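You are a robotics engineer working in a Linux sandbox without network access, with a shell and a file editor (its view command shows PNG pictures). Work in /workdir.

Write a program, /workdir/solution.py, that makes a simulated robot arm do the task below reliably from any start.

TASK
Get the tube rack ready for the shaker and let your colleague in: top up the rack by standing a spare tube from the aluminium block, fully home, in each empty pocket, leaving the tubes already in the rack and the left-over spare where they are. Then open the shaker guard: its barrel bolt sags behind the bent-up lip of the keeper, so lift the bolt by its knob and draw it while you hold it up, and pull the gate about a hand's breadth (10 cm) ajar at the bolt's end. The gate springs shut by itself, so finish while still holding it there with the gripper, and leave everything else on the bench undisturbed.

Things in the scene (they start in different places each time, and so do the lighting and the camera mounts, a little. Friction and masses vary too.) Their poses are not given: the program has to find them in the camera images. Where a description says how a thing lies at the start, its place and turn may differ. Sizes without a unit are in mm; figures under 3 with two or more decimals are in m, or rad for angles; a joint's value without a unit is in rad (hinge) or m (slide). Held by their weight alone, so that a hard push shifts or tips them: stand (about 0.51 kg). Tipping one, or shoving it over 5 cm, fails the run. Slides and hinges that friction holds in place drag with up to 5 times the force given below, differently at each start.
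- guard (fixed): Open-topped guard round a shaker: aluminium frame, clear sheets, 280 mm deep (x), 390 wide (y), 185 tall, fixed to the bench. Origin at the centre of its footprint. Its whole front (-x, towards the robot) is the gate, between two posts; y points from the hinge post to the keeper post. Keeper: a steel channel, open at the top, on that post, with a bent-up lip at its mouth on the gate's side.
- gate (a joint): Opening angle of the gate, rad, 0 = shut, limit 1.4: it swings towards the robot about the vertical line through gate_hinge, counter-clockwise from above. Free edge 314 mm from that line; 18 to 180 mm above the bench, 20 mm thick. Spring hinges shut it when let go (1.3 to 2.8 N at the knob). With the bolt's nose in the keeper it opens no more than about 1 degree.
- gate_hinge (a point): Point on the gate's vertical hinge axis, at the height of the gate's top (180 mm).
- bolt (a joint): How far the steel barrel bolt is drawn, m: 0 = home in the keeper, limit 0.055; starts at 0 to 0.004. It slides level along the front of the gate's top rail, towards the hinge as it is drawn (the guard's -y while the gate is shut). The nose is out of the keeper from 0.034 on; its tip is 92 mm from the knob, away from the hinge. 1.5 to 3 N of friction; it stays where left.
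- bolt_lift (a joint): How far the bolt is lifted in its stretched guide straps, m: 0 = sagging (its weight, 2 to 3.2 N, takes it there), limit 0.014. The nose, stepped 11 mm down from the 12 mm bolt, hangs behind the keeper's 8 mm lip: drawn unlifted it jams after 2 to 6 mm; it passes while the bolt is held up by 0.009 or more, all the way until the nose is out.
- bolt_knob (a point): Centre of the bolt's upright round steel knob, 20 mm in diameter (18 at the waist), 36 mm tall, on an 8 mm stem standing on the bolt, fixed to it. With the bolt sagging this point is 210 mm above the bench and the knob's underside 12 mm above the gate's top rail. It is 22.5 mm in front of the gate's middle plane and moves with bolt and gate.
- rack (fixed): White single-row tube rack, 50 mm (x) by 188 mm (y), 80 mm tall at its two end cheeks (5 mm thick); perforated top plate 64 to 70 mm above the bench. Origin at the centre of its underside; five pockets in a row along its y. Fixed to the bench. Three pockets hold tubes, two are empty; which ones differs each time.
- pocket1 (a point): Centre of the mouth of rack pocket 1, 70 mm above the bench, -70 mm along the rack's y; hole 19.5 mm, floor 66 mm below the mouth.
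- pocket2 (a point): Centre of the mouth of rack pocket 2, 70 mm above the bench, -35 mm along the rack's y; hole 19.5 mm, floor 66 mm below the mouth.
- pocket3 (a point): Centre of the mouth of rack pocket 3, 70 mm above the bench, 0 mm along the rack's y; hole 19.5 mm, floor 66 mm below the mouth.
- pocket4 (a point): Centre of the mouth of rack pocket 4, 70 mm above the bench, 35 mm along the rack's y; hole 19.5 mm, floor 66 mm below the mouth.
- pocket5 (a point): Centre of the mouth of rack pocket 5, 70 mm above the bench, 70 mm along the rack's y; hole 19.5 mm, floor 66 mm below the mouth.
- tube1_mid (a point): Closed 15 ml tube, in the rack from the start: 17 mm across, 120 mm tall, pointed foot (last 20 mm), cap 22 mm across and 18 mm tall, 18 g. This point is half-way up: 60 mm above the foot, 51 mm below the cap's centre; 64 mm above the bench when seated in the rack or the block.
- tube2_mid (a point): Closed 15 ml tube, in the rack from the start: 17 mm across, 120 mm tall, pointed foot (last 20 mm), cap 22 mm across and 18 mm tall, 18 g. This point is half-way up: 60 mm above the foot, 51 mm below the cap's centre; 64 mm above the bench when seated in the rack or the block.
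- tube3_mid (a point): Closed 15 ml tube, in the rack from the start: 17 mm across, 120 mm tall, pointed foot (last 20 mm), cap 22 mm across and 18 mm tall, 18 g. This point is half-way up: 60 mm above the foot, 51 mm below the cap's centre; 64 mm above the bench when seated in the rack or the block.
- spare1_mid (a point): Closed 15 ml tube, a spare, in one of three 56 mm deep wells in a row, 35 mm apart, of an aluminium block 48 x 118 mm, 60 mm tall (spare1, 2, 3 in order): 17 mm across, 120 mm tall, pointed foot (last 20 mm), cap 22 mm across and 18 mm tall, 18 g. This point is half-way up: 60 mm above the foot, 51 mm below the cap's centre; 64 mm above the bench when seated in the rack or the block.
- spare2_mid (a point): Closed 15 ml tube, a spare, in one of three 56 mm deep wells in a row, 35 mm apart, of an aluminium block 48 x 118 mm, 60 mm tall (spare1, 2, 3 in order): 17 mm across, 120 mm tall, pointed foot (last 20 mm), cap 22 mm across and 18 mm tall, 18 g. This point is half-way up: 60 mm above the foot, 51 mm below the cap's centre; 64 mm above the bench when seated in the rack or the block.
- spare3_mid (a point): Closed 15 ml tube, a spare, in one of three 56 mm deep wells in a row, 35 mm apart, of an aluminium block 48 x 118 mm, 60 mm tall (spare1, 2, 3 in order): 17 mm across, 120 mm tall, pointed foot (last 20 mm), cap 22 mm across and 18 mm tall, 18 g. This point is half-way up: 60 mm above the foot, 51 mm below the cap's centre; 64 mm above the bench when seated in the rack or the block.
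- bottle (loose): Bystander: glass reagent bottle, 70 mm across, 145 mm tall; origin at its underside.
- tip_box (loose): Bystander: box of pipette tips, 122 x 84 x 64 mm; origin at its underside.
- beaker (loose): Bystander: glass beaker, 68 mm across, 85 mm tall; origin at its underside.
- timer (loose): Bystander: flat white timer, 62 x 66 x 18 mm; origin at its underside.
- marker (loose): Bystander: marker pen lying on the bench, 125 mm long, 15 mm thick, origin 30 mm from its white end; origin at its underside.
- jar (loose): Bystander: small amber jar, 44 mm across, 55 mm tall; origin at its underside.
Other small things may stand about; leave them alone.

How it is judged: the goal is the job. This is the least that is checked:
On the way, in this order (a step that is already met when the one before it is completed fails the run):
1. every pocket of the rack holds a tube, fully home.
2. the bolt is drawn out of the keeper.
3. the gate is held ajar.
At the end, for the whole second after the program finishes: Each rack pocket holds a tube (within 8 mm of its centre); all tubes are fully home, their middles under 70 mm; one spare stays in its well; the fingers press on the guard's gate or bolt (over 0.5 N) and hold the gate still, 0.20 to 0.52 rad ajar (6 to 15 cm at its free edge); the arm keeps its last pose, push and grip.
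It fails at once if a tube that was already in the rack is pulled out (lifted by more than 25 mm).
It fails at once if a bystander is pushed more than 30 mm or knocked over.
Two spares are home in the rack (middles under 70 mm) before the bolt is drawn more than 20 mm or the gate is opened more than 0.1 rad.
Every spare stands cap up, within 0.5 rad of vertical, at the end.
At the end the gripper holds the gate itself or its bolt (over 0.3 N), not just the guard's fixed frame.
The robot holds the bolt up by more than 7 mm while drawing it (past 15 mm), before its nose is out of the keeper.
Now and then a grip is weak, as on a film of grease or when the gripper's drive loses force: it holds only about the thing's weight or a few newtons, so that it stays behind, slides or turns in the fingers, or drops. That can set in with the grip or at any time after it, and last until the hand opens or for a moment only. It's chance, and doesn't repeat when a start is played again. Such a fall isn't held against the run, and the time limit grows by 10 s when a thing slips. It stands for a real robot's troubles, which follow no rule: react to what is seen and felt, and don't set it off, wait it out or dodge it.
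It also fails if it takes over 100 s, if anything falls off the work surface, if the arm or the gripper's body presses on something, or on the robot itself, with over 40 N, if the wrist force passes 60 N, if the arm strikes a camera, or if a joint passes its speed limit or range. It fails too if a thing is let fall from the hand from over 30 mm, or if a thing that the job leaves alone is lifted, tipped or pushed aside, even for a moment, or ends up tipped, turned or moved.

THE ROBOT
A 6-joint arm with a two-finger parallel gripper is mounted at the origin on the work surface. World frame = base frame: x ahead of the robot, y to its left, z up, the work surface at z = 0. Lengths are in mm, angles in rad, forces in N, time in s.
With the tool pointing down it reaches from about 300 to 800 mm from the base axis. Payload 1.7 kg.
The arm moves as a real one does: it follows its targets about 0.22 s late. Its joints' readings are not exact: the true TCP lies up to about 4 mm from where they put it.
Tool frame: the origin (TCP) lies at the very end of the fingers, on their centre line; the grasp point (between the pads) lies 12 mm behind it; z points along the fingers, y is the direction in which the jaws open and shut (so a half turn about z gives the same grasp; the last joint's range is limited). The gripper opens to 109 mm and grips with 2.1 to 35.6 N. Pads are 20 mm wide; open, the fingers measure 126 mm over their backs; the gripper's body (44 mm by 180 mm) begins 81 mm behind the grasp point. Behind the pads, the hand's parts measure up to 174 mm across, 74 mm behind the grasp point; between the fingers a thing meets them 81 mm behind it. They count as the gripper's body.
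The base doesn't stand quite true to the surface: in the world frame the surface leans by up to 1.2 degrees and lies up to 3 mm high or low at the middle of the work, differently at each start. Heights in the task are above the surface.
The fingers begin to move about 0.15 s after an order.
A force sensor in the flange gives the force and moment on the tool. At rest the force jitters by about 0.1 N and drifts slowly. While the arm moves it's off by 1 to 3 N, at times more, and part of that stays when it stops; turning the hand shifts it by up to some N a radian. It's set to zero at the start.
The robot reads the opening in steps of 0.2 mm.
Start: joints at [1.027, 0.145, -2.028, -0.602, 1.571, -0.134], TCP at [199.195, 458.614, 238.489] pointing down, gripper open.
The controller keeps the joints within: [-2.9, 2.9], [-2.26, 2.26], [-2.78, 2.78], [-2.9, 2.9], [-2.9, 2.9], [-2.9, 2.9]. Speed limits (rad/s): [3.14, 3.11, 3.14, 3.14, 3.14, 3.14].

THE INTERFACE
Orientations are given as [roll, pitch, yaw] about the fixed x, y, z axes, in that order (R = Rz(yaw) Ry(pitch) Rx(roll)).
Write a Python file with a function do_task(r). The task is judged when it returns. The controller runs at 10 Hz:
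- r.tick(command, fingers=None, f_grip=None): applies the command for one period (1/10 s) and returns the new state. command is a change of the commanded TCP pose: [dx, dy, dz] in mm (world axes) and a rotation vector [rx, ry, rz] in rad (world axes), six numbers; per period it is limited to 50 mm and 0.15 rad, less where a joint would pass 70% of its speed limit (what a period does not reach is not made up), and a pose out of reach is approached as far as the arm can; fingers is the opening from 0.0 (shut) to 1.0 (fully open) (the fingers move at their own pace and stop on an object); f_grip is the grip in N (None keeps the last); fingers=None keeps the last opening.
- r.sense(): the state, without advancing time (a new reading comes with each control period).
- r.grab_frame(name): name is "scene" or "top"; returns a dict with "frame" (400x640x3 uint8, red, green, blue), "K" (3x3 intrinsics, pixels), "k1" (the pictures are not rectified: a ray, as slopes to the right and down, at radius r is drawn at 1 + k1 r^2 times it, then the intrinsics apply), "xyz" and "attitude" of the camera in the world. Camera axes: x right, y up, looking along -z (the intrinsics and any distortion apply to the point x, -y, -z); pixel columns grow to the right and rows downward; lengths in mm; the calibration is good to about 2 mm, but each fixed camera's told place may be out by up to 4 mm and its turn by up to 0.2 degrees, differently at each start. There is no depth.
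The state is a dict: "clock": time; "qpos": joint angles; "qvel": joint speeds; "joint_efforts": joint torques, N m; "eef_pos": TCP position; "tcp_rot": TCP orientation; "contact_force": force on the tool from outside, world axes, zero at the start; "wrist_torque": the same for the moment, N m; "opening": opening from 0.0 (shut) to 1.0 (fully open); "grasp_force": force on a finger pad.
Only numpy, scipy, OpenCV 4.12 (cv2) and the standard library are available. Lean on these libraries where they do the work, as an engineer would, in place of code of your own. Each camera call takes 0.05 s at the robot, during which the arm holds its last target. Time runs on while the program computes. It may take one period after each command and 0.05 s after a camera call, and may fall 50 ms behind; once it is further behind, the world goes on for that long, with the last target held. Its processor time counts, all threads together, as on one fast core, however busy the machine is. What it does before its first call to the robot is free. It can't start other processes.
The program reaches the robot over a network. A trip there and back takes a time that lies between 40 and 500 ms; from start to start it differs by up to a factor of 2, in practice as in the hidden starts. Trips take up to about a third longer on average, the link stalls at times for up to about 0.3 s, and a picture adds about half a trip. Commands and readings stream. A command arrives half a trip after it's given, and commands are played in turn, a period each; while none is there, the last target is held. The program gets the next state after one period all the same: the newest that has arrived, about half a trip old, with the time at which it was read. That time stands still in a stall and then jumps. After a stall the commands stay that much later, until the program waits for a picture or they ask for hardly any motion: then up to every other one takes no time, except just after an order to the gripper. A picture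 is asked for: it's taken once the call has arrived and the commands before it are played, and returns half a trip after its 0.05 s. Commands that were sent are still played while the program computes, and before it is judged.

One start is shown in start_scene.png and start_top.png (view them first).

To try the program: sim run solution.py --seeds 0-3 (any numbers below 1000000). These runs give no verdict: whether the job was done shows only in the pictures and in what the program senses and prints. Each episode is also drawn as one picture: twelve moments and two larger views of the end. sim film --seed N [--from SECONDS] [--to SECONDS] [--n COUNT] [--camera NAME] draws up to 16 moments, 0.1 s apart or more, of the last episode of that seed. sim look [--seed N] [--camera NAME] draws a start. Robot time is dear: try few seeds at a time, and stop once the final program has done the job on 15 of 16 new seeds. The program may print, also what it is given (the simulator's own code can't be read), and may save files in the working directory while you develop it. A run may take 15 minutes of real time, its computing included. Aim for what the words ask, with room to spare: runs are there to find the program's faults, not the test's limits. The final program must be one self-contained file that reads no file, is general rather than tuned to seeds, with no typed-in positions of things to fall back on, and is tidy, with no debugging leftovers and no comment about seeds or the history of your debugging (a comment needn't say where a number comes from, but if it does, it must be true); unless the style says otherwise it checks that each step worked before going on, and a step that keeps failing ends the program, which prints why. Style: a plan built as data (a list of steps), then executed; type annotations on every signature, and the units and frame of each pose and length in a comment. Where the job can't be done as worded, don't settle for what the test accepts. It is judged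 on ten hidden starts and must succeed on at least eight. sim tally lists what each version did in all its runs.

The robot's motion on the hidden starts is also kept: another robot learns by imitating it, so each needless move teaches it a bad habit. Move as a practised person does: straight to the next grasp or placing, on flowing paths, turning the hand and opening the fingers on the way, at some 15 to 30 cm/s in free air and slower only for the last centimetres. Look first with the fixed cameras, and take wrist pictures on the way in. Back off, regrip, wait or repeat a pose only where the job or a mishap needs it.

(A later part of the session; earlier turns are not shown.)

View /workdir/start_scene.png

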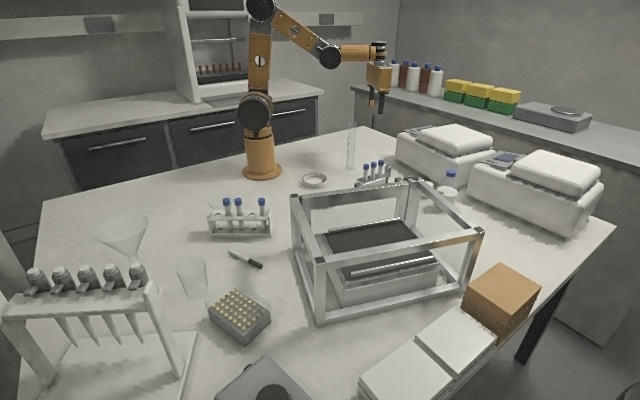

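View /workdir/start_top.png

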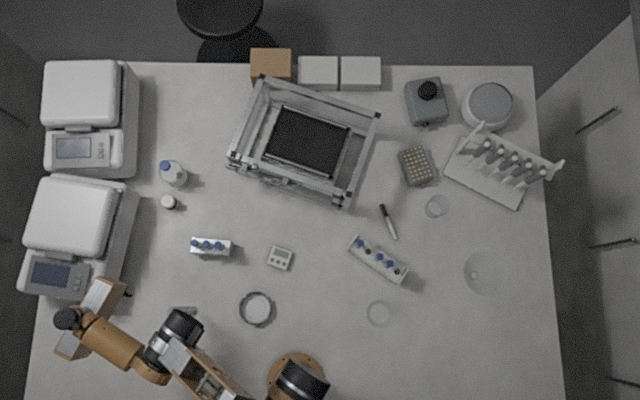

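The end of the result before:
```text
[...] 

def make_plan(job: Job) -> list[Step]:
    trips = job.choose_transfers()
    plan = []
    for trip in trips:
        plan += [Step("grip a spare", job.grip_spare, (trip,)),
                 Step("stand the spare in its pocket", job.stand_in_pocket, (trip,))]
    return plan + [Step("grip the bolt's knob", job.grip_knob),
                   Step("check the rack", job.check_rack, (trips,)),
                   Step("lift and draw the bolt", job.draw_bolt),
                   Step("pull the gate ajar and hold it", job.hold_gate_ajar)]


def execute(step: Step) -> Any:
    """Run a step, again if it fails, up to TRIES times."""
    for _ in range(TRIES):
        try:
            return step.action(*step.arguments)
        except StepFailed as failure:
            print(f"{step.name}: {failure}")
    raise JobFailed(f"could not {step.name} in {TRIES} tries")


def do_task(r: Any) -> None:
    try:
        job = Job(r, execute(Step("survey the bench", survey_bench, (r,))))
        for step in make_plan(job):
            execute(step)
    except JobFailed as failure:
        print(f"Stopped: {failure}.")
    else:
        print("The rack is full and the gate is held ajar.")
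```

```bash
cd /workdir && sim film --seed 114 --from 21 --to 25.5 --n 4 --camera top
```

```text
picture: /workdir/pics/part_1_114.png
```

View /workdir/pics/part_1_114.png

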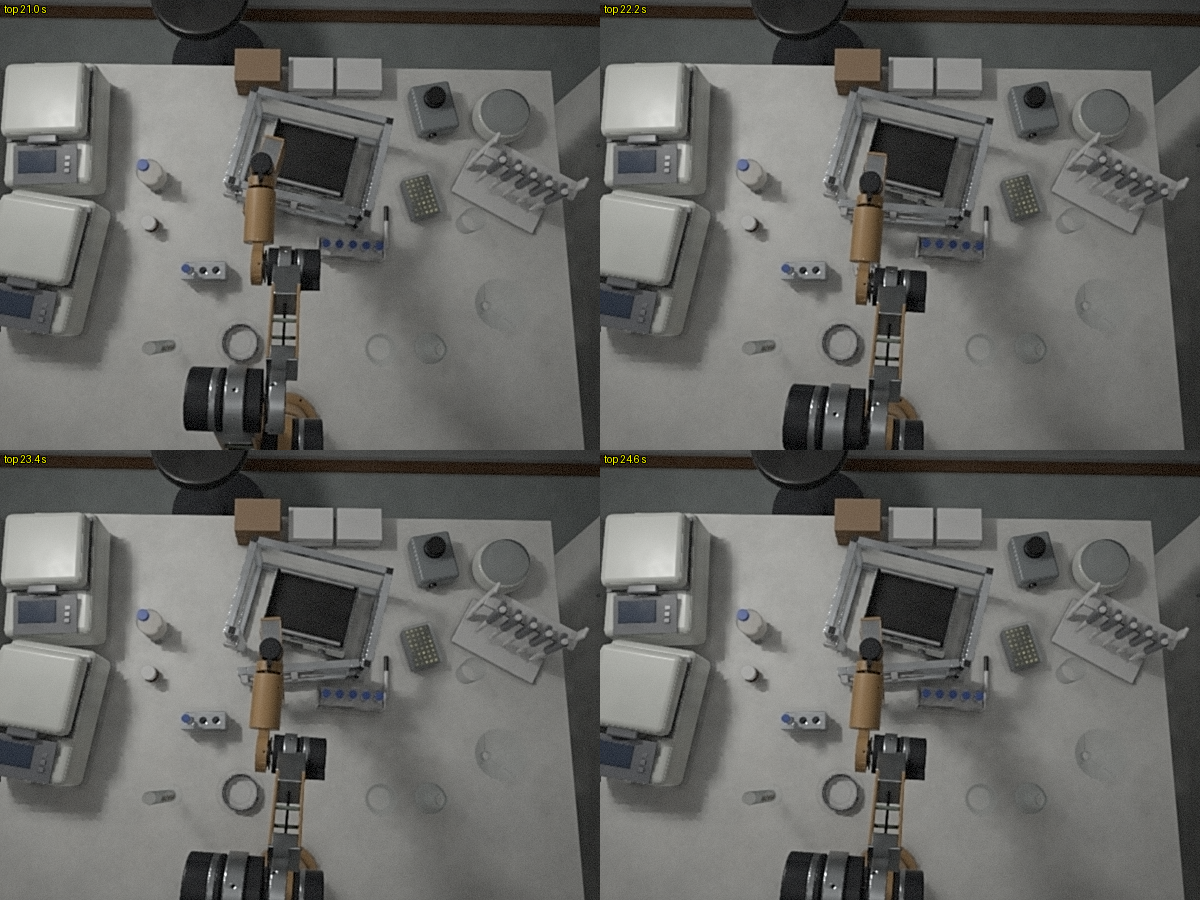

